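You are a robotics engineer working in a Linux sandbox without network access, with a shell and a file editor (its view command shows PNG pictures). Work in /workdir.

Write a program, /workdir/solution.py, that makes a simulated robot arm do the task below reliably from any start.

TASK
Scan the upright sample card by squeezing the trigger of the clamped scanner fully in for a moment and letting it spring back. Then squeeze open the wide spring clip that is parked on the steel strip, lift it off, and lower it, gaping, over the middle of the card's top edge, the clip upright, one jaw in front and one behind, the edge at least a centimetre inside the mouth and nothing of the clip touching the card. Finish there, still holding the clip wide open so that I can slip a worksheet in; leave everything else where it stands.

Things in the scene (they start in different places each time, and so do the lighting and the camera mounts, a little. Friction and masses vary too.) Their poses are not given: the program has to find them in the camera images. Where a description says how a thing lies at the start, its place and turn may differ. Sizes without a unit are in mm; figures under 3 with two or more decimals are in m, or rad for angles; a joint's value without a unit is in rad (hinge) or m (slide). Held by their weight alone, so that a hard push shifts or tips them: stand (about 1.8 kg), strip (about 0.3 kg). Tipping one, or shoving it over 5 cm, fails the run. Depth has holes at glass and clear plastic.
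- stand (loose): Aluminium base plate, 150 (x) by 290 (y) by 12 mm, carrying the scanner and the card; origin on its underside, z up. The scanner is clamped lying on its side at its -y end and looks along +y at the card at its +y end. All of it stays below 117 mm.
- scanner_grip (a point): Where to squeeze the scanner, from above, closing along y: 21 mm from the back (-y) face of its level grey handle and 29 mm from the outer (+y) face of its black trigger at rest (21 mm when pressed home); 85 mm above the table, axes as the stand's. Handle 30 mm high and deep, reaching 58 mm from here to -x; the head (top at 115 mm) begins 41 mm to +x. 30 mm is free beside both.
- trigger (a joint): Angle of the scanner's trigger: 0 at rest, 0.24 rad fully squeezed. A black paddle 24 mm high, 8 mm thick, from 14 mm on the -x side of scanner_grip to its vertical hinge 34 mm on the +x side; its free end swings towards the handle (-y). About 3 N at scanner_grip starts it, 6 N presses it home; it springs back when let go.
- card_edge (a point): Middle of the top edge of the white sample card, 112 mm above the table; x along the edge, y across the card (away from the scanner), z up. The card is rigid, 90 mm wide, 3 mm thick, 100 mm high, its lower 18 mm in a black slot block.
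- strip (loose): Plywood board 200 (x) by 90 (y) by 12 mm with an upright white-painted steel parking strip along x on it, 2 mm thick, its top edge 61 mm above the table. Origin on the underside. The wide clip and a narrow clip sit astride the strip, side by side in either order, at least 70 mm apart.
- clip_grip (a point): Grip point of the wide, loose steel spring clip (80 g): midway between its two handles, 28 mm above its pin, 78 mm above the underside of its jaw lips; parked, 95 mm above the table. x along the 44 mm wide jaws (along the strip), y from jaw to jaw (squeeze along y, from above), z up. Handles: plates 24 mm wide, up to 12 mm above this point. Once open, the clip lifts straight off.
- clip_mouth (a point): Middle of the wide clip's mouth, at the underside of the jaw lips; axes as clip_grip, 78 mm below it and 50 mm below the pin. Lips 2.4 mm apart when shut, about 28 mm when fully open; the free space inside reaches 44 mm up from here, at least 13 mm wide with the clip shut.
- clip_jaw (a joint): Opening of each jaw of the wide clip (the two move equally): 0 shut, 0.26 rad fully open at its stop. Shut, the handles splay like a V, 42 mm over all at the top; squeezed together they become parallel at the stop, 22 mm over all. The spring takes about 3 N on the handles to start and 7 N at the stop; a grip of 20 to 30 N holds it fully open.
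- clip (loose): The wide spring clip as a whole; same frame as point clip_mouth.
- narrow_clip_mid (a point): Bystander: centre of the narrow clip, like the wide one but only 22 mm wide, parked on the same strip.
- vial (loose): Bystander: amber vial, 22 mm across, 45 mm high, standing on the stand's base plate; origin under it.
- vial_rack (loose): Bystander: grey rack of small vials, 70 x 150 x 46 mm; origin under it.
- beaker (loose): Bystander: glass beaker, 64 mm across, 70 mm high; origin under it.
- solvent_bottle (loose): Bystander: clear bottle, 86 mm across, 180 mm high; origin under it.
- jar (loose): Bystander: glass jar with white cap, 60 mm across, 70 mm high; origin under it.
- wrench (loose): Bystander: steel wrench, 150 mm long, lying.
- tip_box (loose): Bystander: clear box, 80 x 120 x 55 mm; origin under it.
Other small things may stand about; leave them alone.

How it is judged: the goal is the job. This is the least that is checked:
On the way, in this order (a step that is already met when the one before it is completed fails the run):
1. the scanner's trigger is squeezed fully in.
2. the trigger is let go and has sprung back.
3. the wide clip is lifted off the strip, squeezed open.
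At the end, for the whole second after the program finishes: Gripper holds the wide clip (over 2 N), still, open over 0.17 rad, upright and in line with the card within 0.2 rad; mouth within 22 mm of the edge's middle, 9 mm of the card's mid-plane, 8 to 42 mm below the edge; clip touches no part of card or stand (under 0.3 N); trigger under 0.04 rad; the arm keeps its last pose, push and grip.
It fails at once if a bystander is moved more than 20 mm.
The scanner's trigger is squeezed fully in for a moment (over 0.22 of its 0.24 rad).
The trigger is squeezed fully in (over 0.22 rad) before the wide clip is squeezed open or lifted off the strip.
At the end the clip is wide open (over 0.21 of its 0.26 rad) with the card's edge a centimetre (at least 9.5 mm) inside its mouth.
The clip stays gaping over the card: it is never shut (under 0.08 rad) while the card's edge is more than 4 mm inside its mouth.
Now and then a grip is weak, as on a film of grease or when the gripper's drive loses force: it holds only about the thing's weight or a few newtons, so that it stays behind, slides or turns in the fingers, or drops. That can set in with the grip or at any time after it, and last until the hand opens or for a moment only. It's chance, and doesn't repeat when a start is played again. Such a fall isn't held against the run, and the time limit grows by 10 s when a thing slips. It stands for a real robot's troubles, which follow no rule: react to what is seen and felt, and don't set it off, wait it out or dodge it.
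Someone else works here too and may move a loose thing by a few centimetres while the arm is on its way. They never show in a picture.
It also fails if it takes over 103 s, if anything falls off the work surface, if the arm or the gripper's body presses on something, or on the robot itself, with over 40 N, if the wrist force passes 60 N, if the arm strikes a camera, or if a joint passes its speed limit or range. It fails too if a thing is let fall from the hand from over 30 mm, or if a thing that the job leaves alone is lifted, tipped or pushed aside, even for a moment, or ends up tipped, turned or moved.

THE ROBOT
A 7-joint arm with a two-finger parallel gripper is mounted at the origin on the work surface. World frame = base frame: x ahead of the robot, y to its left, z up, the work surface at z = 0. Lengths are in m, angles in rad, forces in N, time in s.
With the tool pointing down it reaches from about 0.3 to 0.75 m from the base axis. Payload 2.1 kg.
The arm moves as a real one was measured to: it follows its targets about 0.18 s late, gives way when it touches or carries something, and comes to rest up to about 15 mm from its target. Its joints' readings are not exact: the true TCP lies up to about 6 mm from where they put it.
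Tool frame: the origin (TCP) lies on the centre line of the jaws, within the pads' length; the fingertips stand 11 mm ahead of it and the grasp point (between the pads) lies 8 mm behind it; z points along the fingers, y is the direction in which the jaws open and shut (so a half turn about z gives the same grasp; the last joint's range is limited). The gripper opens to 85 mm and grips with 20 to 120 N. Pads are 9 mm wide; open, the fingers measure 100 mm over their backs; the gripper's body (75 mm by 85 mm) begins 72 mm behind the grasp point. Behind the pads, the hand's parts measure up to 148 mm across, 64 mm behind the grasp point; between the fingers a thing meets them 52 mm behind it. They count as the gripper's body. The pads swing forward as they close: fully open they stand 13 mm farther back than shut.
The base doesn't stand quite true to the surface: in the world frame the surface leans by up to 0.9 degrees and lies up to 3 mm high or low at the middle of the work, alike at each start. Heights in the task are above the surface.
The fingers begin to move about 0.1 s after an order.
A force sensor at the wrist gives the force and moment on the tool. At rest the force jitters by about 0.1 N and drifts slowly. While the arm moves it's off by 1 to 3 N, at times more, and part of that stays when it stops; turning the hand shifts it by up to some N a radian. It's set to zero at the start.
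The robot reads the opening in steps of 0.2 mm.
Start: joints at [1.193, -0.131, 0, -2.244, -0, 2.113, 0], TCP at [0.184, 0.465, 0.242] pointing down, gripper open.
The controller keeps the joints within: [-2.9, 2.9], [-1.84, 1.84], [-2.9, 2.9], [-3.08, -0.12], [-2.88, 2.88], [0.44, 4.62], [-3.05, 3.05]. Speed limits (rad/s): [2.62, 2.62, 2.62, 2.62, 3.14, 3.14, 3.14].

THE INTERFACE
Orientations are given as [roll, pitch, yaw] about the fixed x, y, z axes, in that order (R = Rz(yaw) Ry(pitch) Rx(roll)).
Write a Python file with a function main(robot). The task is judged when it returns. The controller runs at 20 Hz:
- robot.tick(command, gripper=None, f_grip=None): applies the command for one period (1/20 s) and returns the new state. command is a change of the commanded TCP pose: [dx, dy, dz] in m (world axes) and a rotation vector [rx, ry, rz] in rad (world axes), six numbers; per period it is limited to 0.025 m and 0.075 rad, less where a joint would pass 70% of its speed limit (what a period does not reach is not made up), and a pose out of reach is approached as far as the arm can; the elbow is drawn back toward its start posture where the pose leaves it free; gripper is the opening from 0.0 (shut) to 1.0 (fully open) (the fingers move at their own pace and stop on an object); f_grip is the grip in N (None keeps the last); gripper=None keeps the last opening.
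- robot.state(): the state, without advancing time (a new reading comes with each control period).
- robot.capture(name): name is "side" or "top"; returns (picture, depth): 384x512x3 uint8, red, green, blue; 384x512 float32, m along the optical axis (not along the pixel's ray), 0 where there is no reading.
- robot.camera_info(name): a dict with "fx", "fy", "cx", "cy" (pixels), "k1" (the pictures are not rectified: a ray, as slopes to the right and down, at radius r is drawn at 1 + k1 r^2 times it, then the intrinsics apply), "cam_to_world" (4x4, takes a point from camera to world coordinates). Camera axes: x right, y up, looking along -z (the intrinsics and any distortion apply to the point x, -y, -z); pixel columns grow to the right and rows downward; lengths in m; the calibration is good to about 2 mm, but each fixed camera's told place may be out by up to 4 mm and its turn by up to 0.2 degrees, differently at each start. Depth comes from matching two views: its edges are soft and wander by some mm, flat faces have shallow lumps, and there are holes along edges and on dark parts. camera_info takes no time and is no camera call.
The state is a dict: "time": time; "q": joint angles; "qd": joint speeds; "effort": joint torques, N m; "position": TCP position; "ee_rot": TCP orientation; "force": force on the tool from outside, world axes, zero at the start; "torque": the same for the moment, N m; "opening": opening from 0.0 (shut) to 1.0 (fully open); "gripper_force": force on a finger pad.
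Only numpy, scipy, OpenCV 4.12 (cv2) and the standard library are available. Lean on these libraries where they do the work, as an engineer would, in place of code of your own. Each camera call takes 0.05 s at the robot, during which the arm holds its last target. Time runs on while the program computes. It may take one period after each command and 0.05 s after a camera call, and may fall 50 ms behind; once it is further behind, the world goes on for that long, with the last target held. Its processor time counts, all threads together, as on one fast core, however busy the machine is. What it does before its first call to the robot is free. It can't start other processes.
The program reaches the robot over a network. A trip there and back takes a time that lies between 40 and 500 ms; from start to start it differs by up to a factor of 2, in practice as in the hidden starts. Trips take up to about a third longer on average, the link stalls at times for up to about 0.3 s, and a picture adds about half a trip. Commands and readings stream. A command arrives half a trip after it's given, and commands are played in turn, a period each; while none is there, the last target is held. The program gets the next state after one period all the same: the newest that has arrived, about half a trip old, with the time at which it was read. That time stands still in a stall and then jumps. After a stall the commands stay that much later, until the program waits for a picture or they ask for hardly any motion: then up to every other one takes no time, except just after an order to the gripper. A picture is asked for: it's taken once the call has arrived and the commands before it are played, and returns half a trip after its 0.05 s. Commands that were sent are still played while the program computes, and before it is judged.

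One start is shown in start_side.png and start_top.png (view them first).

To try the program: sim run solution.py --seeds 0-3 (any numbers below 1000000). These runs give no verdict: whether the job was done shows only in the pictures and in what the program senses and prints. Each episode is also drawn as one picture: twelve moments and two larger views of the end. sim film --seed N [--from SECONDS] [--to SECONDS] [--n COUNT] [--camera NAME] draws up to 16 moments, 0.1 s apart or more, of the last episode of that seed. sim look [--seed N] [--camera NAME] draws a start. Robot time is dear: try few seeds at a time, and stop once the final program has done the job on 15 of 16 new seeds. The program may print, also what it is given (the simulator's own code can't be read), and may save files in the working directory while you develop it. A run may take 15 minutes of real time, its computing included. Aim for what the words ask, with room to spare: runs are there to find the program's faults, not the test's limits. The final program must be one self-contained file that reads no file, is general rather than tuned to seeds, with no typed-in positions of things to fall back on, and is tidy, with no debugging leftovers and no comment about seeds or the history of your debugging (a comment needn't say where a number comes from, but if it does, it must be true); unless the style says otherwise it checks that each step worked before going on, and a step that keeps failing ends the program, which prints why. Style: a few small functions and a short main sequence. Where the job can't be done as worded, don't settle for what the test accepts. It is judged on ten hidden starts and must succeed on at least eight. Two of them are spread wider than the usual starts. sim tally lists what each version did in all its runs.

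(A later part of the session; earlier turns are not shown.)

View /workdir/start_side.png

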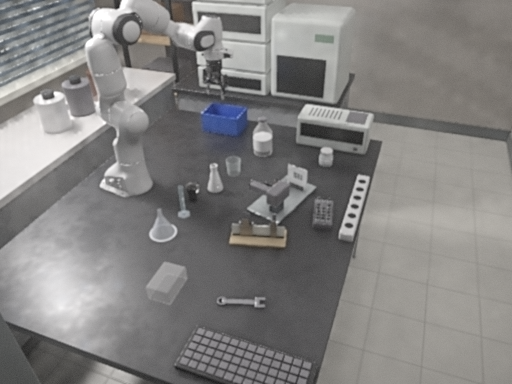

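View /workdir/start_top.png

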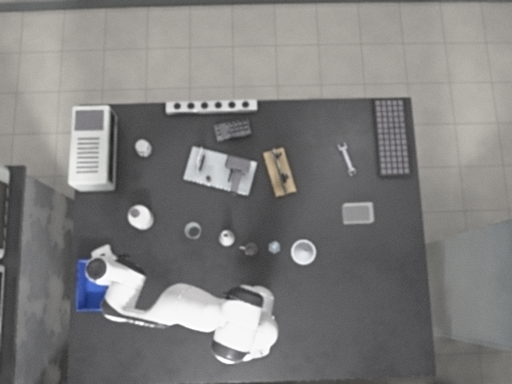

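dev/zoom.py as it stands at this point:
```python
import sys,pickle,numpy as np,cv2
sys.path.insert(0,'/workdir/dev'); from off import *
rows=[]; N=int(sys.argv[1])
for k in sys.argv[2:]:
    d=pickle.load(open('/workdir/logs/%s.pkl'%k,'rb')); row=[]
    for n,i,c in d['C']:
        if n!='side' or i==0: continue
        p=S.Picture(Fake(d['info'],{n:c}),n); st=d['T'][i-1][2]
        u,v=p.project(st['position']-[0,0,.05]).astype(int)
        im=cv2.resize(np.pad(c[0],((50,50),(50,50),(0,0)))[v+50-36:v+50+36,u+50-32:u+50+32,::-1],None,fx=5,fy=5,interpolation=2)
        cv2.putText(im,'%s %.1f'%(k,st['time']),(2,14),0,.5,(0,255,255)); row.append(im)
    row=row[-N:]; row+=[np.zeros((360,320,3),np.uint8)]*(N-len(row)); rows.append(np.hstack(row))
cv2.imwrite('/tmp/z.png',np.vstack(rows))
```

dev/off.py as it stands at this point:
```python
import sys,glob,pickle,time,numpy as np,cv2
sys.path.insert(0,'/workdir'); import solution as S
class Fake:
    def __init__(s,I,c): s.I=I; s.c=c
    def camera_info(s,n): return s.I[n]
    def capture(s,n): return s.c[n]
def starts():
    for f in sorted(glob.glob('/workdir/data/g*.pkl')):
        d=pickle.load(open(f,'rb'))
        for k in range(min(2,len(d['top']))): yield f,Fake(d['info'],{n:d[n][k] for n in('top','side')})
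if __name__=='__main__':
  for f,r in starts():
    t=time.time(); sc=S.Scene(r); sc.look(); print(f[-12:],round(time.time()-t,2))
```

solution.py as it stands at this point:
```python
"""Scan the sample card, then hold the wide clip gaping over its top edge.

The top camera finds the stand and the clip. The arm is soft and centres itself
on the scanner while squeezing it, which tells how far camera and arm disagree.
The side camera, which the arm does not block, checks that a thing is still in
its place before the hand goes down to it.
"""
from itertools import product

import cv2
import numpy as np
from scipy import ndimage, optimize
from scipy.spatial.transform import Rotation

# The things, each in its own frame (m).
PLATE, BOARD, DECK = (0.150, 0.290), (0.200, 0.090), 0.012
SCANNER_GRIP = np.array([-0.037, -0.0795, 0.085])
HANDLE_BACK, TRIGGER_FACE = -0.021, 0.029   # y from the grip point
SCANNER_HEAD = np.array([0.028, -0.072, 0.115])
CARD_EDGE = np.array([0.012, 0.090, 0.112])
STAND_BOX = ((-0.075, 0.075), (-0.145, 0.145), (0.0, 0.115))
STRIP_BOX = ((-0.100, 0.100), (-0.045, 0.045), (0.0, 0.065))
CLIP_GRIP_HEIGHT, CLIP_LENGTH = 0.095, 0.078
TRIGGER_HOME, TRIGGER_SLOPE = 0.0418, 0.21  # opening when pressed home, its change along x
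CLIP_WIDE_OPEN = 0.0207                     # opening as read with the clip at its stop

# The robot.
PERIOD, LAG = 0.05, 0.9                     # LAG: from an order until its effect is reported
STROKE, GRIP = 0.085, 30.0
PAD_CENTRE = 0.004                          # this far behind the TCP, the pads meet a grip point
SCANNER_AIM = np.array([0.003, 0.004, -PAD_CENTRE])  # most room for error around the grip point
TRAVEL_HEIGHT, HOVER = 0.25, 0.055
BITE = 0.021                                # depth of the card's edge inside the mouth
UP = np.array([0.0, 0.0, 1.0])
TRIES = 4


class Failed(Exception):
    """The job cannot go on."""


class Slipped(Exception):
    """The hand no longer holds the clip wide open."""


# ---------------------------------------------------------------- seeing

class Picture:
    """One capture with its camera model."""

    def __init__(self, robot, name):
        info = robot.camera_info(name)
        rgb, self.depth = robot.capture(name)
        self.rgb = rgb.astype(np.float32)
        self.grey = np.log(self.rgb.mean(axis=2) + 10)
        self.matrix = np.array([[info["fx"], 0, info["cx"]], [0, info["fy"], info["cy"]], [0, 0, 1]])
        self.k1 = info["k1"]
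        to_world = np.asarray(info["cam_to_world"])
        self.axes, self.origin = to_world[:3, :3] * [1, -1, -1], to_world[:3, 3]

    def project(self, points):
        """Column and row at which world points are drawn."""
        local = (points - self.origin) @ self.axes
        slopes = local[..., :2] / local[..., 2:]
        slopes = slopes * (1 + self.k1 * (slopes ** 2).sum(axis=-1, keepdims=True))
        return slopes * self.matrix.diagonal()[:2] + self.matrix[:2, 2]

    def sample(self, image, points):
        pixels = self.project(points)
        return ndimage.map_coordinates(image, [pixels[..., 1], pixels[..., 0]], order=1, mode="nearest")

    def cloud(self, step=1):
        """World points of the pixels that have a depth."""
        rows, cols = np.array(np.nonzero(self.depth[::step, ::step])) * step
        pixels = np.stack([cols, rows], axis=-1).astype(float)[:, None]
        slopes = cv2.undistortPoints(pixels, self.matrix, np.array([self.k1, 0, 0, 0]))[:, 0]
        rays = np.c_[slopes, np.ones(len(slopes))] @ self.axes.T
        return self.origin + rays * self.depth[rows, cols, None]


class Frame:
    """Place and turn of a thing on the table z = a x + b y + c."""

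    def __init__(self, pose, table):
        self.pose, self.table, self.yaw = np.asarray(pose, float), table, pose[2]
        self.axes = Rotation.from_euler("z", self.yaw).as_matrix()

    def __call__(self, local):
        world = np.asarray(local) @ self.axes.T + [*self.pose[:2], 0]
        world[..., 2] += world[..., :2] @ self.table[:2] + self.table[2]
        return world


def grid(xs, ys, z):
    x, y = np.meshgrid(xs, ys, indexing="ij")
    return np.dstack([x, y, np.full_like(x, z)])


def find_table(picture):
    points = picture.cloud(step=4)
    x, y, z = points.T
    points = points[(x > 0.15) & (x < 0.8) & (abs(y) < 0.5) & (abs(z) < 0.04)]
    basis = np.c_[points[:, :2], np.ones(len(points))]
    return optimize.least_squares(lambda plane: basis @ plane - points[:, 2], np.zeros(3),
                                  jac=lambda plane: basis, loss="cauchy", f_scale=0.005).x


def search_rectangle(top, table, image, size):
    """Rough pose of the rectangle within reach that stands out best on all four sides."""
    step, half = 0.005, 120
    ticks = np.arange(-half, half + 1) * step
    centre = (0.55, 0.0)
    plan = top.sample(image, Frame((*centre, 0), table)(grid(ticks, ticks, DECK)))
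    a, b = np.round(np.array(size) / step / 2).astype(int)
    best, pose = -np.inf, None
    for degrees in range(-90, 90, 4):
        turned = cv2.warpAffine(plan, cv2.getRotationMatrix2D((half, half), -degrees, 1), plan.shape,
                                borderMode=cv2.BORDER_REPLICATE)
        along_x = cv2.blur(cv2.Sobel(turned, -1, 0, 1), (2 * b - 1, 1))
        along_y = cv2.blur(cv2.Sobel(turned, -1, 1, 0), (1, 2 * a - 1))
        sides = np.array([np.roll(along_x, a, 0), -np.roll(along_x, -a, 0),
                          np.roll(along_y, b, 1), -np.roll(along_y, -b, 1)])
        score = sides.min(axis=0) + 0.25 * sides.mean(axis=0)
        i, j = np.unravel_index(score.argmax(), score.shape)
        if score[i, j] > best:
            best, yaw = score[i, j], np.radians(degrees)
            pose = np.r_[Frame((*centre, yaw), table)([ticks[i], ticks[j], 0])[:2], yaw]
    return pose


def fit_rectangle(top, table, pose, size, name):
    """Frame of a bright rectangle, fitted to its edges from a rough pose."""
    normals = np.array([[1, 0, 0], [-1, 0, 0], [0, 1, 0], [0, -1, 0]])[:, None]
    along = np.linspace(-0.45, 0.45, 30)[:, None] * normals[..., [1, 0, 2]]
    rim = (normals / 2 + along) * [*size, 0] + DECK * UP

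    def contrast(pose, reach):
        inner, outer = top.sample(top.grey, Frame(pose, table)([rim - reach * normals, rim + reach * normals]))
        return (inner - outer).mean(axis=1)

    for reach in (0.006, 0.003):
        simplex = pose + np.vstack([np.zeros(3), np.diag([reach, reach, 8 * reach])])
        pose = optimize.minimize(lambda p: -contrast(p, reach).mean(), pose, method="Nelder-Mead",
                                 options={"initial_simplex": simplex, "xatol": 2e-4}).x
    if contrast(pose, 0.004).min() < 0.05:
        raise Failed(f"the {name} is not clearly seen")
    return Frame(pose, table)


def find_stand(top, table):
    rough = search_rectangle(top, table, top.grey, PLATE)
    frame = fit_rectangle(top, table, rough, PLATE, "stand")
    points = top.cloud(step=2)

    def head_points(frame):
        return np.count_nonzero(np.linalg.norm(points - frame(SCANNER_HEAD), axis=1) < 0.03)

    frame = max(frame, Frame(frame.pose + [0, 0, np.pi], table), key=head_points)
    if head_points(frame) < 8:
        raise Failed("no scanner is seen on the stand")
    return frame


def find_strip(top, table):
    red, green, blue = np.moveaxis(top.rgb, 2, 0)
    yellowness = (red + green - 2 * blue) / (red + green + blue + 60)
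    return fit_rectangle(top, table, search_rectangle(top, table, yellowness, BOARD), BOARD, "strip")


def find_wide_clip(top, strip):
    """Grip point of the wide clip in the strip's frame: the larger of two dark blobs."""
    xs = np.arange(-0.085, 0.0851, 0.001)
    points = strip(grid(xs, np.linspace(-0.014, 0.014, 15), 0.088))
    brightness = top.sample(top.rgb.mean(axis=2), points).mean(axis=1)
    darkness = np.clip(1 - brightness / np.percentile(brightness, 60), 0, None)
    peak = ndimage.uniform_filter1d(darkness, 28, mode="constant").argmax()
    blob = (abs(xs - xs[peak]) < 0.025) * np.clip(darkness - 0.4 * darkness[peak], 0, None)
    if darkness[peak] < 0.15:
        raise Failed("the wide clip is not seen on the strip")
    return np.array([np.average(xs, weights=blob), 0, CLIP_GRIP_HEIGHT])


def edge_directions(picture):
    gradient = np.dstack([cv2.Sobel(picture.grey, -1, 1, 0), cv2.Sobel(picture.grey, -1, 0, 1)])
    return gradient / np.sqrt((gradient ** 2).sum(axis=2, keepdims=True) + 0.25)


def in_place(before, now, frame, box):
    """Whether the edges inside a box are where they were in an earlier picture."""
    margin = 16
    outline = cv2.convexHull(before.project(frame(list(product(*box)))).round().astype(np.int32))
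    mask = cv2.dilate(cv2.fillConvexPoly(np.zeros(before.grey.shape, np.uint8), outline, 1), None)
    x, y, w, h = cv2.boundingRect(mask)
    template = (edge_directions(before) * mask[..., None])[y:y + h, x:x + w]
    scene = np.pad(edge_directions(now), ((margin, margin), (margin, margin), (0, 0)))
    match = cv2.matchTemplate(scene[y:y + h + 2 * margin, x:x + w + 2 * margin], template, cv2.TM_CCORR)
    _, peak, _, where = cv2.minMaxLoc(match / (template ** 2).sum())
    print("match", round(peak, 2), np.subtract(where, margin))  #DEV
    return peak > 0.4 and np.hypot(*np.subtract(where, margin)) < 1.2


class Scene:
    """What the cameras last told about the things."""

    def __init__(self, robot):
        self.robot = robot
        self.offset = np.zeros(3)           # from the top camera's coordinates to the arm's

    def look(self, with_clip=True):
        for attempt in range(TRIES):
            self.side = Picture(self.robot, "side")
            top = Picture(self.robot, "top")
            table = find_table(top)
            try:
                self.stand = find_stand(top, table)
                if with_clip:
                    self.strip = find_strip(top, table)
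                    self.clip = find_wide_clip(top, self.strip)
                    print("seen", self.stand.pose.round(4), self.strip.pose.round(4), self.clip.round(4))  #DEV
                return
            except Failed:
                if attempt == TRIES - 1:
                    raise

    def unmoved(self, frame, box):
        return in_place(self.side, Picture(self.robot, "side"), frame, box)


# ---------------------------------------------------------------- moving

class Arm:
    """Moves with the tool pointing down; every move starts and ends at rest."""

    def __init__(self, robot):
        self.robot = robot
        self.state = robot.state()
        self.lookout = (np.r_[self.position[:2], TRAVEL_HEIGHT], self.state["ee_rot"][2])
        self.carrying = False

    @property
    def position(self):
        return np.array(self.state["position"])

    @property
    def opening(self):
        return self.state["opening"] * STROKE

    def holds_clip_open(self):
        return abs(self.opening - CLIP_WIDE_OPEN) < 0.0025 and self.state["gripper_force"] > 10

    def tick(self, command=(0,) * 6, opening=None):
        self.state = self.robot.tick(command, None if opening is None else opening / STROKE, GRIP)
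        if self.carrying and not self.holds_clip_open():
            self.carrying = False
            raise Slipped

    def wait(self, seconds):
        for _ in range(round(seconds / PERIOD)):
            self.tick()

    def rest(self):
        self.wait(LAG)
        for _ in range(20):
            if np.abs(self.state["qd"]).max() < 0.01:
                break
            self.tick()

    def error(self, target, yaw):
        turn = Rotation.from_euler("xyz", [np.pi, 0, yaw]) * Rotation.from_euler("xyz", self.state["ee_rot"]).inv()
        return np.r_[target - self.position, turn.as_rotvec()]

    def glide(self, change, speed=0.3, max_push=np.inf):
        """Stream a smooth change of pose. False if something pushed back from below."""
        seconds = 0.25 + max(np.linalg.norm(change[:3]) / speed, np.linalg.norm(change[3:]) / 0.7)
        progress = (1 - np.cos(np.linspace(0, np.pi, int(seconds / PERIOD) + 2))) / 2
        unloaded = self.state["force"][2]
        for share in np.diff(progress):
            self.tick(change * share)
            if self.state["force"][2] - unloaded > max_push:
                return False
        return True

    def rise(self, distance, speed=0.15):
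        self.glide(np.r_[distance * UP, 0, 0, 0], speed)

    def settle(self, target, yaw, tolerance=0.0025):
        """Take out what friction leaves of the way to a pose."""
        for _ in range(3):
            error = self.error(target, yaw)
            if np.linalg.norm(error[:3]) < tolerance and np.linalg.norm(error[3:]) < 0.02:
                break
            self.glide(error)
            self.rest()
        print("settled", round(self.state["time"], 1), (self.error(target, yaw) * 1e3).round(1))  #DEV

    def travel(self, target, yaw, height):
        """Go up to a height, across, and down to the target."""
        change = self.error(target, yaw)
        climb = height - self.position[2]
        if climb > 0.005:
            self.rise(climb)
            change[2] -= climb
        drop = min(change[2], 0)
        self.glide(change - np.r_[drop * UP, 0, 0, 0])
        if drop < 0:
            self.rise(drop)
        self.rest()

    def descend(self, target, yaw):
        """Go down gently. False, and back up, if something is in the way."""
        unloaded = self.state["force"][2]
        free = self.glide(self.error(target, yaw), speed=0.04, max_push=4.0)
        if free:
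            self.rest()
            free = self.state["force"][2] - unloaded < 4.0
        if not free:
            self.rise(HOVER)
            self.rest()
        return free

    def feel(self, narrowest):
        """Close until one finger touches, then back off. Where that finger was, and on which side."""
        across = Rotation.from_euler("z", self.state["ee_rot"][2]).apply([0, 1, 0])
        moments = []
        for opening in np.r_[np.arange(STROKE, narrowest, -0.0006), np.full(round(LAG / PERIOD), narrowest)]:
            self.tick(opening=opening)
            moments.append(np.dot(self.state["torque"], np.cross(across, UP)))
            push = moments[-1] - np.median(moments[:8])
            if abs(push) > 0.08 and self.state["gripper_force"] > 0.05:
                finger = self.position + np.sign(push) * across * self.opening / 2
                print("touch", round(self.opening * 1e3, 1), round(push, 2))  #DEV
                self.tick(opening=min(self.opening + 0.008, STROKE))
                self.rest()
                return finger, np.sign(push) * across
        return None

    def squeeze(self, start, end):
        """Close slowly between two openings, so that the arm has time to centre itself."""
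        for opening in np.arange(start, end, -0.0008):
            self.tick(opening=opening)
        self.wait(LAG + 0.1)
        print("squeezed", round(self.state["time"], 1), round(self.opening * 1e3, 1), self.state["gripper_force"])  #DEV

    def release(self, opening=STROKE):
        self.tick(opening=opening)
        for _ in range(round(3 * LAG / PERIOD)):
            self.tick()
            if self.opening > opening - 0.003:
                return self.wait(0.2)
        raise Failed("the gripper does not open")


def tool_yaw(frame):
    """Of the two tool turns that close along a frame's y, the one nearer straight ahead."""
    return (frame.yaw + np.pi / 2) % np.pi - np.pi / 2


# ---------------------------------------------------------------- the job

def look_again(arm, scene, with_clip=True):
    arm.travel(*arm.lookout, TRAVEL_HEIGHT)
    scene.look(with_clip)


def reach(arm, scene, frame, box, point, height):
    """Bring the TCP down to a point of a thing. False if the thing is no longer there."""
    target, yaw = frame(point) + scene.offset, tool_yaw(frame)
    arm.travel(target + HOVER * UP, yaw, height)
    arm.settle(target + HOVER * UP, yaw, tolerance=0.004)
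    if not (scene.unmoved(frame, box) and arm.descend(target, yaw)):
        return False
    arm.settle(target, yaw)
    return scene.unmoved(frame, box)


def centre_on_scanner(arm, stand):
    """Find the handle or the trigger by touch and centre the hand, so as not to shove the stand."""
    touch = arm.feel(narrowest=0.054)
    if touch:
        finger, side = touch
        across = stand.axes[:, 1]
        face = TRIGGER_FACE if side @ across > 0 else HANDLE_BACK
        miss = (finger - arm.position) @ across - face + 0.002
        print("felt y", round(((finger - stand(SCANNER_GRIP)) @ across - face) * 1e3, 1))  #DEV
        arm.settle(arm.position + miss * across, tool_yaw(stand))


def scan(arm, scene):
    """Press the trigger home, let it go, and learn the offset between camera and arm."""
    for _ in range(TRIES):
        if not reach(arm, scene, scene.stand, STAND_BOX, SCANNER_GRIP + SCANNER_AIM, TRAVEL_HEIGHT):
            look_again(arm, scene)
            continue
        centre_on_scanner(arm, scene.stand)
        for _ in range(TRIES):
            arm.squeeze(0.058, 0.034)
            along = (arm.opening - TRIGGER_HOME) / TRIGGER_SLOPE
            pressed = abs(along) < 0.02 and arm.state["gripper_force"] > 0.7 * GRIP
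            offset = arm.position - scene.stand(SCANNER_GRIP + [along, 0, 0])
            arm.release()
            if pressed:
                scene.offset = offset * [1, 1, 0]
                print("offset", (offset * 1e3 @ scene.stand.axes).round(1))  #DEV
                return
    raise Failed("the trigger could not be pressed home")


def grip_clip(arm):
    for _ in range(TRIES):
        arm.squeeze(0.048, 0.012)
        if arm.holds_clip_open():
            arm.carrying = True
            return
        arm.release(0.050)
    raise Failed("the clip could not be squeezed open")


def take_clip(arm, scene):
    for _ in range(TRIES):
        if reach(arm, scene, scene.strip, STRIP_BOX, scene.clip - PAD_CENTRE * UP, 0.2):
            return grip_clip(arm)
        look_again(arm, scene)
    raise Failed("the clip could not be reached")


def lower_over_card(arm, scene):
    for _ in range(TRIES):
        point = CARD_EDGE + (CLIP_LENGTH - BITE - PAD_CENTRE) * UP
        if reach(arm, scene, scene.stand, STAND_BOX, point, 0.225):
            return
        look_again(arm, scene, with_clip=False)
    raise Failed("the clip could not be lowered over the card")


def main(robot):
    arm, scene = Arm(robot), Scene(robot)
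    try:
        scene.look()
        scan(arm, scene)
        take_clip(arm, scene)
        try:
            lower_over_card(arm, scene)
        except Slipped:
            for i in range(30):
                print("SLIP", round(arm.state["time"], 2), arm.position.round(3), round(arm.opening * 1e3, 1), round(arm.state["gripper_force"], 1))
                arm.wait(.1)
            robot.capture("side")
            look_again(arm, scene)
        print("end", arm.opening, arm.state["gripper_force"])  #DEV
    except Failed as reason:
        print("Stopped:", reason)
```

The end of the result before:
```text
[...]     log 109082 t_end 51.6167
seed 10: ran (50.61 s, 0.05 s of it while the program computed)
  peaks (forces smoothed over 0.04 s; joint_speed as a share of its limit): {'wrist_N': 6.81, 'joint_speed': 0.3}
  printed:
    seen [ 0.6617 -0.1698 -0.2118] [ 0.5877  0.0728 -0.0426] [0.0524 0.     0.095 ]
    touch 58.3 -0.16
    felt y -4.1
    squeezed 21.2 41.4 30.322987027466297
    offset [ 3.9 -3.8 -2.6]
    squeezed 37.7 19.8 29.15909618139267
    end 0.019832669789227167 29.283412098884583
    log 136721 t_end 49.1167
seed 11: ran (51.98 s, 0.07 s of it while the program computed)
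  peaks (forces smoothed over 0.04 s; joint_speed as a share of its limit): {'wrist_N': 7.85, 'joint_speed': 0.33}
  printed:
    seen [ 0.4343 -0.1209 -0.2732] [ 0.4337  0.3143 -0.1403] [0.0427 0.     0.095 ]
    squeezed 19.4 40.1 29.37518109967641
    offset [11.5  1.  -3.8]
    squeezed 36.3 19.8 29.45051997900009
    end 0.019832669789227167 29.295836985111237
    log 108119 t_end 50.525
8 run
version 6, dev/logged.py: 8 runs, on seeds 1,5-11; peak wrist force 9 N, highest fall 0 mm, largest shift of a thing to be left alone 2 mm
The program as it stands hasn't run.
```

```bash
cd /workdir; cat > dev/cen.py <<'E'
import pickle,sys,numpy as np
from scipy.spatial.transform import Rotation as Rot
for k in sys.argv[1:]:
    d=pickle.load(open('logs/%s.pkl'%k,'rb')); T=d['T']
    a=[i for i,t in enumerate(T) if t[1] and abs(t[1]*85-48)<.01][0]
    R=Rot.from_euler('z',T[a][2]['ee_rot'][2]).as_matrix()
    t0=np.mean([t[2]['torque'] for t in T[a:a+6]],0)
    print(k,' '.join('%.0f:%+.2f'%(t[2]['opening']*85,((t[2]['torque']-t0)@R)[0]) for t in T[a+9:a+34:2]),'| dy %.1f'%((T[a+62][2]['position']-T[a][2]['position'])@R*1e3)[1],'Fy %.1f'%((T[a+62][2]['force']-T[a][2]['force'])@R)[1])
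    h=d['C'][-2][1]; R=Rot.from_euler('z',T[-1][2]['ee_rot'][2]).as_matrix()
    tq=np.array([t[2]['torque'] for t in T[h:]])@R; tq-=tq[:5].mean(0); print('     final descent torque max',abs(tq).max(0).round(2),'end',tq[-5:].mean(0).round(2))
E
python3 dev/cen.py 100969 109762 137824 98037 131844 109082 136721 108119 115683 110688 123967; python3 dev/zoom.py 3 100969 109762 137824 98037; cp /tmp/z.png /tmp/z1.png;python3 dev/zoom.py 3 131844 109082 136721 108119; python3 -c "
import cv2,numpy as np; cv2.imwrite('/tmp/z.png',np.hstack([cv2.imread('/tmp/z1.png'),cv2.imread('/tmp/z.png')]))"
```

View /tmp/z.png

```text
100969 73:+0.00 55:+0.00 45:-0.02 43:-0.01 41:-0.01 39:-0.08 38:-0.05 37:-0.08 35:-0.19 34:-0.15 32:-0.22 30:-0.29 29:-0.23 | dy -5.0 Fy -1.2
     final descent torque max [0.02 0.05 0.01] end [ 0.01 -0.01 -0.  ]
109762 85:-0.00 68:+0.00 54:+0.00 45:+0.00 43:-0.01 42:-0.01 40:-0.10 39:-0.12 37:-0.16 36:-0.20 34:-0.23 32:-0.26 31:-0.30 | dy -2.9 Fy -0.7
     final descent torque max [0.04 0.05 0.02] end [0.   0.01 0.  ]
137824 85:+0.00 82:+0.00 69:-0.00 52:-0.00 44:+0.00 43:-0.00 42:+0.00 39:+0.04 38:+0.11 37:+0.18 36:+0.29 33:+0.38 32:+0.36 | dy 4.4 Fy 1.4
     final descent torque max [0.02 0.02 0.02] end [-0.01  0.01 -0.01]
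98037 85:-0.01 85:+0.00 74:-0.00 58:-0.01 44:-0.01 42:-0.03 41:+0.00 40:-0.05 38:-0.04 37:-0.12 35:-0.15 34:-0.23 33:-0.21 | dy -5.5 Fy -1.8
     final descent torque max [0.03 0.03 0.01] end [-0.  0. -0.]
131844 85:-0.00 82:+0.01 67:+0.00 53:+0.01 44:+0.00 43:-0.00 41:-0.04 40:-0.01 38:-0.13 36:-0.18 35:-0.22 34:+0.03 32:+0.17 | dy 3.0 Fy -0.1
     final descent torque max [0.02 0.03 0.01] end [0.   0.02 0.  ]
109082 82:-0.00 68:-0.00 52:-0.09 44:-0.01 42:-0.05 41:-0.02 39:-0.05 37:-0.04 36:-0.11 35:-0.09 33:-0.19 31:-0.16 29:-0.23 | dy -4.0 Fy -0.5
     final descent torque max [0.02 0.05 0.01] end [-0.02 -0.02  0.  ]
136721 85:-0.01 74:-0.00 59:+0.01 48:-0.00 43:+0.01 41:-0.02 40:-0.08 38:-0.15 37:-0.14 35:-0.27 33:-0.30 32:-0.21 30:-0.26 | dy -1.9 Fy -1.1
     final descent torque max [0.02 0.04 0.03] end [ 0.    0.01 -0.02]
108119 69:+0.01 54:-0.00 44:-0.00 42:+0.00 41:-0.07 39:-0.10 38:-0.07 36:+0.10 35:+0.13 33:+0.22 31:+0.28 30:+0.36 28:+0.31 | dy 3.8 Fy 1.3
     final descent torque max [0.04 0.03 0.02] end [-0.02  0.01  0.  ]
115683 50:+0.03 48:+0.20 46:-1.31 45:-0.09 43:-0.11 42:-1.06 41:-0.41 41:-0.42 41:-0.40 41:-0.40 41:-0.40 41:-0.41 41:-0.41 | dy 0.2 Fy 0.4
     final descent torque max [0.03 0.05 0.02] end [-0.02 -0.01  0.  ]
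110688 48:-0.07 46:-1.20 45:-1.35 43:-1.09 43:-0.23 43:-0.33 43:-0.34 43:-0.34 43:-0.33 43:-0.34 43:-0.33 43:-0.33 43:-0.33 | dy 0.2 Fy 0.1
     final descent torque max [0.02 0.03 0.02] end [ 0.    0.02 -0.01]
123967 51:+0.24 49:-1.27 47:-1.37 45:-1.44 44:-1.56 43:-0.16 41:-1.43 40:-0.72 40:-0.82 40:-0.81 40:-0.80 40:-0.80 40:-0.81 | dy -0.1 Fy -1.7
     final descent torque max [0.03 0.05 0.01] end [ 0.01 -0.01 -0.  ]
```

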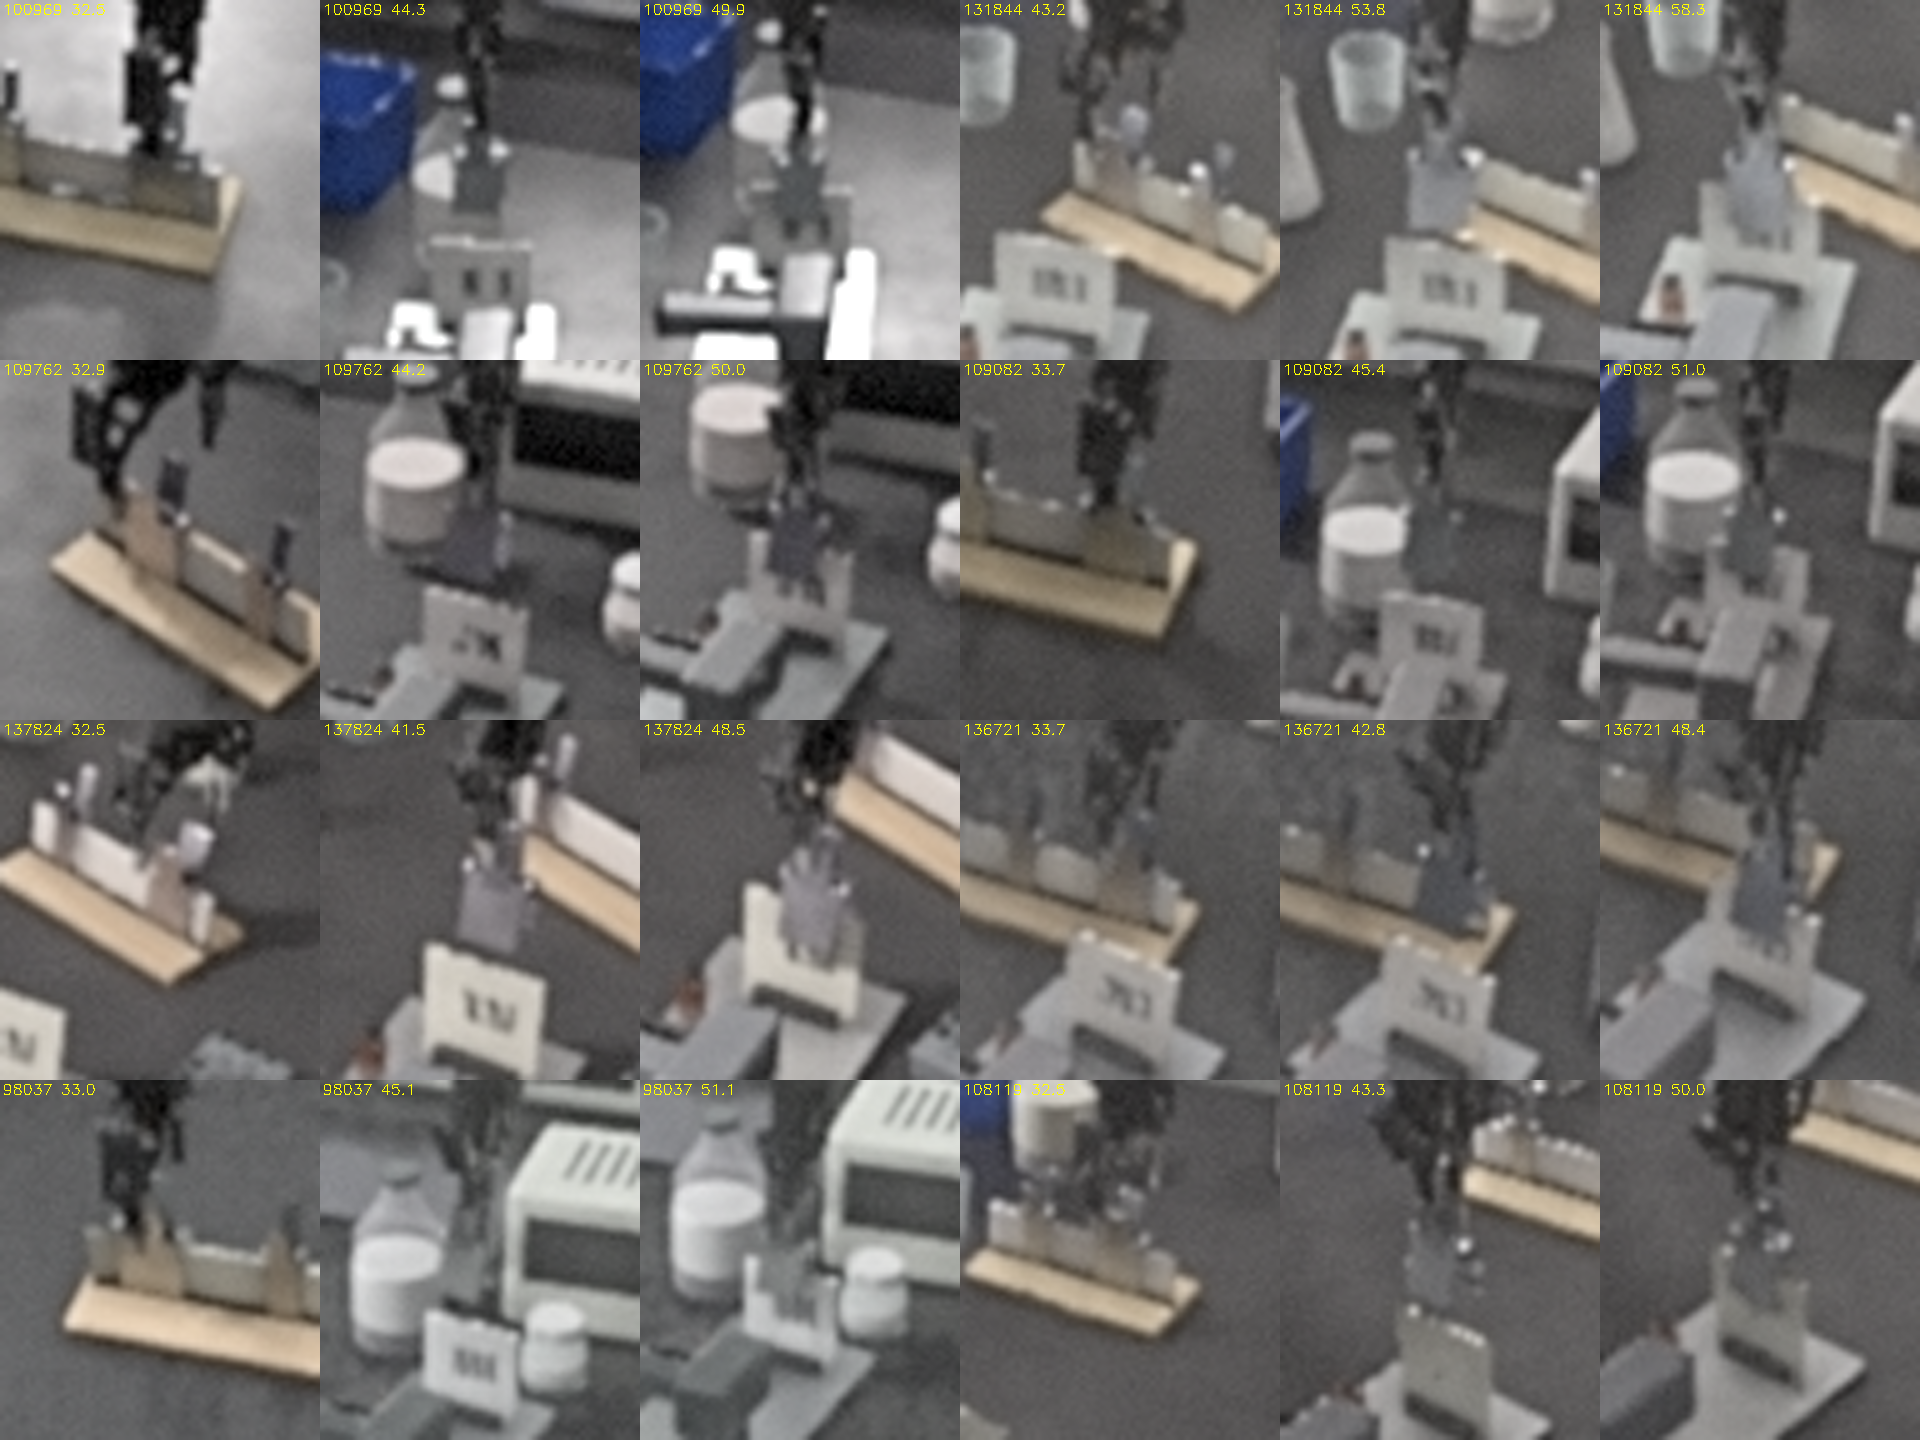

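```bash
cd /workdir; cat > dev/blob.py <<'E'
import sys; sys.path.insert(0,'/workdir/dev'); from off import *
from scipy import ndimage
ims=[]
for f in sorted(glob.glob('logs/*.pkl')):
    d=pickle.load(open(f,'rb')); c=[c for c in d['C'] if c[0]=='top'][0][2]
    top=S.Picture(Fake(d['info'],{'top':c}),'top'); t=S.find_table(top); strip=S.find_strip(top,t)
    xs = np.arange(-0.085, 0.0851, 0.001)
    b = top.sample(top.rgb.mean(axis=2), strip(S.grid(xs, np.linspace(-0.014, 0.014, 15), 0.088))).mean(axis=1)
    dk = np.clip(1 - b / np.percentile(b, 60), 0, None)
    sm=ndimage.uniform_filter1d(dk, 28, mode="constant"); p=sm.argmax(); o=(sm*(abs(xs-xs[p])>.055)); q=o.argmax()
    print(f,xs[p].round(3),sm[p].round(2),xs[q].round(3),sm[q].round(2),(sm[q]/sm[p]).round(2))
E
python3 dev/blob.py
```

```text
logs/100969.pkl 0.056 0.44 -0.06 0.24 0.55
logs/101675.pkl 0.053 0.39 -0.047 0.26 0.67
logs/108119.pkl 0.043 0.35 -0.045 0.21 0.59
logs/109082.pkl 0.056 0.39 -0.051 0.25 0.64
logs/109762.pkl -0.036 0.39 0.071 0.16 0.42
logs/110688.pkl 0.054 0.4 -0.04 0.26 0.65
logs/115683.pkl -0.037 0.27 0.034 0.19 0.71
logs/123967.pkl -0.057 0.4 0.045 0.24 0.61
logs/131844.pkl -0.05 0.34 0.037 0.15 0.45
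logs/136721.pkl 0.052 0.35 -0.038 0.19 0.54
logs/137824.pkl 0.059 0.41 -0.058 0.26 0.63
logs/98037.pkl -0.047 0.41 0.044 0.25 0.6
```

```bash
cd /workdir; python3 - <<'E'
s=open('solution.py').read()
def sub(a,b,new):
    global s
    i=s.index(a); j=s.index(b,i) if b else len(s); s=s[:i]+new+s[j:]
sub("# The things, each","class Failed",'''# The things, each in its own frame (m).
PLATE, BOARD, DECK = (0.150, 0.290), (0.200, 0.090), 0.012
STAND_BOX = ((-0.075, 0.075), (-0.145, 0.145), (0.0, 0.115))
STRIP_BOX = ((-0.100, 0.100), (-0.045, 0.045), (0.0, 0.065))
SCANNER_GRIP = np.array([-0.037, -0.0795, 0.085])
SCANNER_AIM = SCANNER_GRIP + [0.003, 0.004, 0]  # leaves the most room for error
SCANNER_HEAD = np.array([0.028, -0.072, 0.115])
CARD_EDGE = np.array([0.012, 0.090, 0.112])
FREE_SPOT = np.array([0.025, 0.029, DECK])      # bare plate between scanner and card
CLIP_GRIP = np.array([0.0, 0.0, 0.095])         # from the table under the parked clip
CLIP_LENGTH = 0.078                             # from its mouth to its grip point
HANDLE_BACK, TRIGGER_FACE = -0.021, 0.029       # y from the scanner's grip point

# Openings as the gripper reads them (m). The pressed trigger slants, so there it changes along x.
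STROKE, TRIGGER_HOME, TRIGGER_SLOPE = 0.085, 0.0418, 0.21
CLIP_LOOSE, CLIP_WIDE_OPEN, EMPTY = 0.048, 0.0207, 0.016

PERIOD, LAG = 0.05, 0.9                         # LAG: from an order until its effect is reported
GRIP = 30.0
PAD_CENTRE = 0.004                              # the pads take a thing this far behind the TCP
TRAVEL_HEIGHT, HOVER = 0.265, 0.055
BITE = 0.022                                    # depth of the card's edge inside the mouth
UP = np.array([0.0, 0.0, 1.0])
TRIES = 4


''')
sub("def find_wide_clip","def edge_directions",'''def find_wide_clip(top, strip):
    """Frame under the wide clip, the larger of the two dark blobs along the strip."""
    xs = np.arange(-0.085, 0.0851, 0.001)
    handles = strip(grid(xs, np.linspace(-0.014, 0.014, 15), 0.088))
    brightness = top.sample(top.rgb.mean(axis=2), handles).mean(axis=1)
    darkness = np.clip(1 - brightness / np.percentile(brightness, 60), 0, None)
    size = ndimage.uniform_filter1d(darkness, 28, mode="constant")
    distance = abs(xs - xs[size.argmax()])
    if size.max() < 0.18 or size[distance > 0.055].max() < 0.08:
        raise Failed("the wide clip is not seen beside the narrow one on the strip")
    blob = (distance < 0.025) * np.clip(darkness - 0.6 * size.max(), 0, None)
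    return Frame([*strip([np.average(xs, weights=blob), 0, 0])[:2], strip.yaw], strip.table)


''')
sub("def in_place","    margin = 16",'''def in_place(before, now, corners):
    """Whether the edges within some corner points are where they were in an earlier picture."""
''')
s=s.replace("before.project(frame(list(product(*box))))","before.project(corners)")
sub("class Scene","# ---------------------------------------------------------------- moving",'''class Scene:
    """What the cameras last told about the "stand" and the "clip"."""

    def __init__(self, robot):
        self.robot = robot
        self.frames, self.corners, self.reference = {}, {}, {}
        self.offset = np.zeros(3)               # from the top camera's coordinates to the arm's

    def locate(self, thing, top, table):
        if thing == "stand":
            stand = find_stand(top, table)
            return stand, stand(list(product(*STAND_BOX)))
        strip = find_strip(top, table)
        return find_wide_clip(top, strip), strip(list(product(*STRIP_BOX)))

    def look(self, *things):
        for tries_left in reversed(range(TRIES)):
            side, top = Picture(self.robot, "side"), Picture(self.robot, "top")
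            table = find_table(top)
            try:
                for thing in things:
                    self.frames[thing], self.corners[thing] = self.locate(thing, top, table)
                    self.reference[thing] = side
                    print("seen", thing, self.frames[thing].pose.round(4))  #DEV
                return
            except Failed:
                if not tries_left:
                    raise

    def unmoved(self, thing):
        return in_place(self.reference[thing], Picture(self.robot, "side"), self.corners[thing])

    def pose(self, thing, point):
        """TCP position and tool yaw that put the pads at a point of a thing, closing along its y."""
        frame = self.frames[thing]
        return frame(point) + self.offset - PAD_CENTRE * UP, (frame.yaw + np.pi / 2) % np.pi - np.pi / 2


''')
sub("class Arm",None,'''class Arm:
    """Moves with the tool pointing down, from the pose that it reads at rest."""

    def __init__(self, robot):
        self.robot = robot
        self.state = robot.state()
        self.lookout = np.r_[self.position[:2], TRAVEL_HEIGHT + 0.02], self.yaw
        self.carrying = False                   # while set, every period checks the hold on the clip

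    @property
    def position(self):
        return np.array(self.state["position"])

    @property
    def yaw(self):
        return self.state["ee_rot"][2]

    @property
    def across(self):
        """The direction in which the fingers open."""
        return np.array([-np.sin(self.yaw), np.cos(self.yaw), 0])

    @property
    def opening(self):
        return self.state["opening"] * STROKE

    def holds_clip_open(self):
        return abs(self.opening - CLIP_WIDE_OPEN) < 0.0025 and self.state["gripper_force"] > 10

    def tick(self, command=(0,) * 6, opening=None):
        self.state = self.robot.tick(command, None if opening is None else opening / STROKE, GRIP)
        if self.carrying and not self.holds_clip_open():
            self.carrying = False
            print("SLIP", round(self.state["time"], 2), self.position.round(3), self.opening, self.state["gripper_force"])  #DEV
            raise Slipped

    def wait(self, seconds):
        for _ in range(round(seconds / PERIOD)):
            self.tick()

    def rest(self):
        self.wait(LAG)
        for _ in range(20):
            if np.abs(self.state["qd"]).max() < 0.01:
                break
            self.tick()

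    def load(self):
        """Push from below and sideways moment on the tool, averaged over a few periods."""
        readings = []
        for _ in range(5):
            self.tick()
            readings.append([self.state["force"][2], np.cross(UP, self.state["torque"]) @ self.across])
        return np.mean(readings, axis=0)

    def error(self, target, yaw):
        turn = Rotation.from_euler("xyz", [np.pi, 0, yaw]) * Rotation.from_euler("xyz", self.state["ee_rot"]).inv()
        return np.r_[target - self.position, turn.as_rotvec()]

    def glide(self, change, speed=0.3, max_push=np.inf):
        """Stream a smooth change of pose. False if cut short by a push from below."""
        seconds = 0.25 + max(np.linalg.norm(change[:3]) / speed, np.linalg.norm(change[3:]) / 0.7)
        progress = (1 - np.cos(np.linspace(0, np.pi, int(seconds / PERIOD) + 2))) / 2
        unloaded = self.state["force"][2]
        for share in np.diff(progress):
            self.tick(change * share)
            if self.state["force"][2] - unloaded > max_push:
                return False
        return True

    def rise(self, distance, speed=0.15):
        self.glide(np.r_[distance * UP, 0, 0, 0], speed)

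    def settle(self, target, yaw, tolerance=0.0025):
        """Go a short way to a pose, and take out what friction leaves of it."""
        for _ in range(3):
            error = self.error(target, yaw)
            if np.linalg.norm(error[:3]) < tolerance and np.linalg.norm(error[3:]) < 0.02:
                break
            self.glide(error, speed=0.1)
            self.rest()
        print("settled", round(self.state["time"], 1), (self.error(target, yaw) * 1e3).round(1))  #DEV

    def travel(self, target, yaw):
        """Go up to the travel height, across, and down to the target."""
        change = self.error(target, yaw)
        climb = max(TRAVEL_HEIGHT - self.position[2], 0)
        drop = min(change[2] - climb, 0)
        if climb > 0:
            self.rise(climb)
        self.glide(change - np.r_[(climb + drop) * UP, 0, 0, 0])
        if drop < 0:
            self.rise(drop)
        self.rest()

    def descend(self, target, yaw, speed=0.04):
        """Go down gently and stop on whatever is in the way. False if something was."""
        unloaded = self.state["force"][2]
        free = self.glide(self.error(target, yaw), speed, max_push=3.5)
        self.rest()
        return free and self.state["force"][2] - unloaded < 3.5

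    def feel(self, narrowest):
        """Close until a finger touches, then back off. Returns the touched place, or None."""
        moments = []
        for opening in np.r_[np.arange(STROKE, narrowest, -0.0006), np.full(round(LAG / PERIOD), narrowest)]:
            self.tick(opening=opening)
            moments.append(np.cross(UP, self.state["torque"]) @ self.across)
            push = moments[-1] - np.median(moments[:8])
            if abs(push) > 0.08 and self.state["gripper_force"] > 0.05:
                finger = self.position + np.sign(push) * self.across * self.opening / 2
                print("touch", round(self.opening * 1e3, 1), round(push, 2))  #DEV
                self.tick(opening=min(self.opening + 0.008, STROKE))
                self.rest()
                return finger
        return None

    def squeeze(self, start, end):
        """Close slowly between two openings, so that the arm has time to centre itself."""
        for opening in np.arange(start, end, -0.0008):
            self.tick(opening=opening)
        self.wait(LAG + 0.1)
        print("squeezed", round(self.state["time"], 1), round(self.opening * 1e3, 1), self.state["gripper_force"])  #DEV

    def release(self, opening=STROKE):
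        self.carrying = False
        for _ in range(round(4 * LAG / PERIOD)):
            self.tick(opening=opening)
            if self.opening > opening - 0.003:
                return self.wait(0.3)
        raise Failed("the gripper does not open")


# ---------------------------------------------------------------- the job

def look_again(arm, scene, thing):
    arm.travel(*arm.lookout)
    scene.look(thing)


def hover_over(arm, scene, thing, point, height=HOVER):
    """Stop above a point of a thing, following the thing if it has been moved."""
    for _ in range(TRIES):
        above = scene.pose(thing, point + height * UP)
        arm.travel(*above)
        arm.settle(*above, tolerance=0.004)
        if scene.unmoved(thing):
            return
        look_again(arm, scene, thing)
    raise Failed(f"the {thing} is never where it was last seen")


def go_down(arm, scene, thing, point):
    """From above, bring the pads to a point of a thing. False, and up again, if that fails."""
    pose = scene.pose(thing, point)
    if arm.descend(*pose):
        arm.settle(*pose)
        if scene.unmoved(thing):
            return True
    print("BLOCKED")  #DEV
    arm.rise(HOVER)
    arm.rest()
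    return False


def centre_on_scanner(arm, stand):
    """Find the handle or the trigger by touch and centre the hand, so as not to shove the stand."""
    finger = arm.feel(narrowest=0.054)
    if finger is not None:
        stand_y = stand.axes[:, 1]
        finger_y = (finger - arm.position) @ stand_y
        face = TRIGGER_FACE if finger_y > 0 else HANDLE_BACK
        arm.settle(arm.position + (finger_y - face + 0.002) * stand_y, arm.yaw)


def press_trigger(arm, scene):
    """Press the trigger home and let it go; the squeeze gives the offset between camera and arm."""
    stand = scene.frames["stand"]
    for _ in range(TRIES):
        arm.squeeze(0.058, 0.034)
        along = (arm.opening - TRIGGER_HOME) / TRIGGER_SLOPE
        firm = arm.state["gripper_force"] > 0.7 * GRIP
        grip = arm.position - along * stand.axes[:, 0]
        arm.release()
        if firm and abs(along) < 0.014:
            scene.offset = (grip - stand(SCANNER_GRIP)) * [1, 1, 0]
            print("offset", (scene.offset * 1e3 @ stand.axes).round(1))  #DEV
            return
        if abs(along) > 0.014 and (firm or along < 0):
            arm.settle(arm.position - np.sign(along) * 0.012 * stand.axes[:, 0], arm.yaw)
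    raise Failed("the trigger could not be pressed home")


def scan(arm, scene):
    for sidestep in (0, 0.010, -0.010, 0):
        aim = SCANNER_AIM + [0, sidestep, 0]
        hover_over(arm, scene, "stand", aim)
        if go_down(arm, scene, "stand", aim):
            centre_on_scanner(arm, scene.frames["stand"])
            return press_trigger(arm, scene)
    raise Failed("the fingers do not get down around the scanner")


def grip_and_lift(arm, pose, spread):
    """Squeeze the clip open and lift it a little. If it does not come, let go to `spread` and retry."""
    for _ in range(TRIES):
        arm.squeeze(CLIP_LOOSE, EMPTY - 0.004)
        if arm.opening < EMPTY:
            return False
        if arm.holds_clip_open():
            try:
                arm.carrying = True
                arm.rise(0.035, speed=0.05)
                arm.rest()
                return True
            except Slipped:
                arm.rest()
                if arm.opening > EMPTY:
                    arm.descend(*pose)
        arm.release(spread)
        arm.settle(*pose)
    raise Failed("the clip could not be held open")


def take_clip(arm, scene):
    for _ in range(TRIES):
        hover_over(arm, scene, "clip", CLIP_GRIP)
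        if go_down(arm, scene, "clip", CLIP_GRIP) and grip_and_lift(arm, scene.pose("clip", CLIP_GRIP), 0.06):
            return
        arm.release()
        look_again(arm, scene, "clip")
    raise Failed("the clip could not be taken from the strip")


def reseat_clip(arm, scene):
    """Stand the clip on the plate, loose between the fingers so that it rights itself, and grip anew."""
    standing = FREE_SPOT + CLIP_LENGTH * UP
    hover_over(arm, scene, "stand", standing, height=0.14)
    arm.descend(*scene.pose("stand", standing + 0.03 * UP), speed=0.08)
    arm.descend(*scene.pose("stand", standing - 0.01 * UP), speed=0.015)
    arm.release(CLIP_LOOSE)
    arm.settle(*scene.pose("stand", standing))
    if not grip_and_lift(arm, scene.pose("stand", standing), CLIP_LOOSE):
        raise Failed("the clip has fallen out of the hand")


def lower_over_card(arm, scene):
    """Lower the gaping clip over the card's edge. False if it does not come clear of the card."""
    point = CARD_EDGE + (CLIP_LENGTH - BITE) * UP
    hover_over(arm, scene, "stand", point)
    free = arm.load()
    if not go_down(arm, scene, "stand", point):
        return False
    for _ in range(3):
        load = arm.load() - free
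        print("load", load.round(2))  #DEV
        up, sideways = np.sign(load) * [load[0] > 1.5, abs(load[1]) > 0.12]
        if not (up or sideways):
            return True
        arm.settle(arm.position + 0.005 * (up * UP + sideways * arm.across), arm.yaw)
    return False


def hold_over_card(arm, scene):
    for _ in range(TRIES):
        try:
            if lower_over_card(arm, scene):
                return
            if not scene.unmoved("stand"):
                look_again(arm, scene, "stand")
                continue
        except Slipped:
            arm.rest()
        if arm.opening > EMPTY:
            arm.carrying = False
            reseat_clip(arm, scene)
        else:
            arm.release()
            look_again(arm, scene, "clip")
            take_clip(arm, scene)
    raise Failed("the clip could not be brought over the card")


def main(robot):
    arm, scene = Arm(robot), Scene(robot)
    try:
        scene.look("stand", "clip")
        scan(arm, scene)
        take_clip(arm, scene)
        hold_over_card(arm, scene)
        print("Done: card scanned, clip held open over its edge.")
    except Failed as reason:
        print("Stopped:", reason)
''')
s=s.replace("""            if not scene.unmoved("stand"):
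                look_again(arm, scene, "stand")
                continue
""","""            if not scene.unmoved("stand"):
                continue
""")
open('solution.py','w').write(s)
E
cat > dev/probe.py <<'E'

_m0 = main
def main(robot):
    _m0(robot)
    arm=Arm(robot); arm.wait(.3)
    if not arm.holds_clip_open(): return
    print('final t',arm.state['time'])
    p0=arm.position; ac=arm.across; res=[]
    for d,k,th in ((ac,1,.07),(-ac,1,.07),(-UP,0,1.3)):
        f=arm.load(); n=0
        for i in range(110):
            arm.tick(np.r_[d*.0005,0,0,0]); n+=1
            l=[arm.state["force"][2], np.cross(UP, arm.state["torque"]) @ ac]
            if abs(l[k]-f[k])>th: break
        res.append(round((arm.position-p0)@d*1e3,1)); arm.glide(np.r_[-d*n*.0005,0,0,0]); arm.rest()
    print('ROOM +y,-y,down',res)
E
cat > dev/runx.sh <<'E'
cd /workdir; cat solution.py $2 dev/rec.py > dev/logged.py; sim run dev/logged.py --seeds $1 | grep -v -E "settled|drawn|printed|match 0.[789].* \[0 0\]"; sim tally | tail -2 | head -1
E
sh dev/runx.sh 12-17 dev/probe.py
```

```text
seed 12: ran (67.9 s, 0.06 s of it while the program computed)
  peaks (forces smoothed over 0.04 s; joint_speed as a share of its limit): {'wrist_N': 6.57, 'joint_speed': 0.25}
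    seen stand [ 0.5616  0.1893 -0.1891]
    seen clip [ 0.6012 -0.1595 -0.1176]
    touch 63.1 -0.88
    squeezed 22.3 41.8 30.00946193933487
    offset [ 3.2 -5.4  0. ]
    squeezed 37.3 20.8 28.40016300608113
    load [-0.12 -0.02]
    Done: card scanned, clip held open over its edge.
    final t 55.1083
    ROOM +y,-y,down [np.float64(12.4), np.float64(7.9), np.float64(16.2)]
    log 120473 t_end 66.175
seed 13: ran (64.8 s, 0.07 s of it while the program computed)
  peaks (forces smoothed over 0.04 s; joint_speed as a share of its limit): {'wrist_N': 8.7, 'joint_speed': 0.18}
    seen stand [ 0.4737  0.2088 -0.1381]
    seen clip [ 0.4801 -0.1318 -0.5638]
    touch 56.8 -0.89
    squeezed 19.9 41.8 29.981389429613046
    offset [ 3.8 -1.4  0. ]
    squeezed 36.2 20.6 27.991442527854815
    load [0.   0.01]
    Done: card scanned, clip held open over its edge.
    final t 51.8667
    ROOM +y,-y,down [np.float64(17.6), np.float64(0.2), np.float64(16.1)]
    log 134314 t_end 63.0417
seed 14: ran (63.32 s)
  peaks (forces smoothed over 0.04 s; joint_speed as a share of its limit): {'wrist_N': 8.13, 'joint_speed': 0.34}
    seen stand [0.4638 0.126  0.2192]
    seen clip [ 0.6027 -0.1173  0.1206]
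    touch 61.7 -0.34
    squeezed 21.1 40.9 29.483872217824683
    offset [ 6.6 -5.5  0. ]
    squeezed 36.3 20.3 29.15935150376754
    load [0.02 0.02]
    Done: card scanned, clip held open over its edge.
    final t 50.525
    ROOM +y,-y,down [np.float64(14.5), np.float64(5.6), np.float64(16.9)]
    log 131326 t_end 61.4667
seed 15: ran (76.28 s, 0.06 s of it while the program computed)
  peaks (forces smoothed over 0.04 s; joint_speed as a share of its limit): {'wrist_N': 4.65, 'joint_speed': 0.3}
    seen stand [ 0.5069 -0.2183 -0.2728]
    seen clip [0.593  0.2975 0.2544]
    touch 61.7 -0.26
    squeezed 26.3 41.4 30.048429156523753
    offset [ 8.4 -5.9  0. ]
    squeezed 46.8 19.3 29.90094858457943
    load [-0.02 -0.  ]
    Done: card scanned, clip held open over its edge.
    final t 64.2917
    ROOM +y,-y,down [np.float64(7.0), np.float64(14.9), np.float64(15.2)]
    log 106304 t_end 74.6333
seed 16: ran (74.3 s, 0.08 s of it while the program computed)
  peaks (forces smoothed over 0.04 s; joint_speed as a share of its limit): {'wrist_N': 10.3, 'joint_speed': 0.48}
    seen stand [ 0.4705  0.2757 -0.0871]
    seen clip [ 0.5302 -0.1524  0.6895]
    touch 60.5 0.29
    squeezed 19.4 40.6 29.668330773711205
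    offset [7.6 4.5 0. ]
    squeezed 41.5 20.1 29.231461288836726
    load [-0.04 -0.01]
    Done: card scanned, clip held open over its edge.
    final t 61.6667
    ROOM +y,-y,down [np.float64(2.6), np.float64(17.5), np.float64(16.8)]
    log 112320 t_end 72.6833
seed 17: ran (78.74 s)
  peaks (forces smoothed over 0.04 s; joint_speed as a share of its limit): {'wrist_N': 7.62, 'joint_speed': 0.29}
    seen stand [ 0.6018 -0.1825 -0.0783]
    seen clip [0.4953 0.1771 0.2903]
    touch 67.0 -0.12
    squeezed 26.3 41.8 30.11686119480146
    offset [ 6.1 -8.7  0. ]
    squeezed 48.9 20.3 29.5174840092659
    load [-0.01  0.03]
    Done: card scanned, clip held open over its edge.
    final t 66.4
    ROOM +y,-y,down [np.float64(8.1), np.float64(14.3), np.float64(16.2)]
    log 138946 t_end 77.0417
6 run
version 7, dev/logged.py: 6 runs, on seeds 12-17; peak wrist force 10 N, highest fall 0 mm, largest shift of a thing to be left alone 2 mm
```

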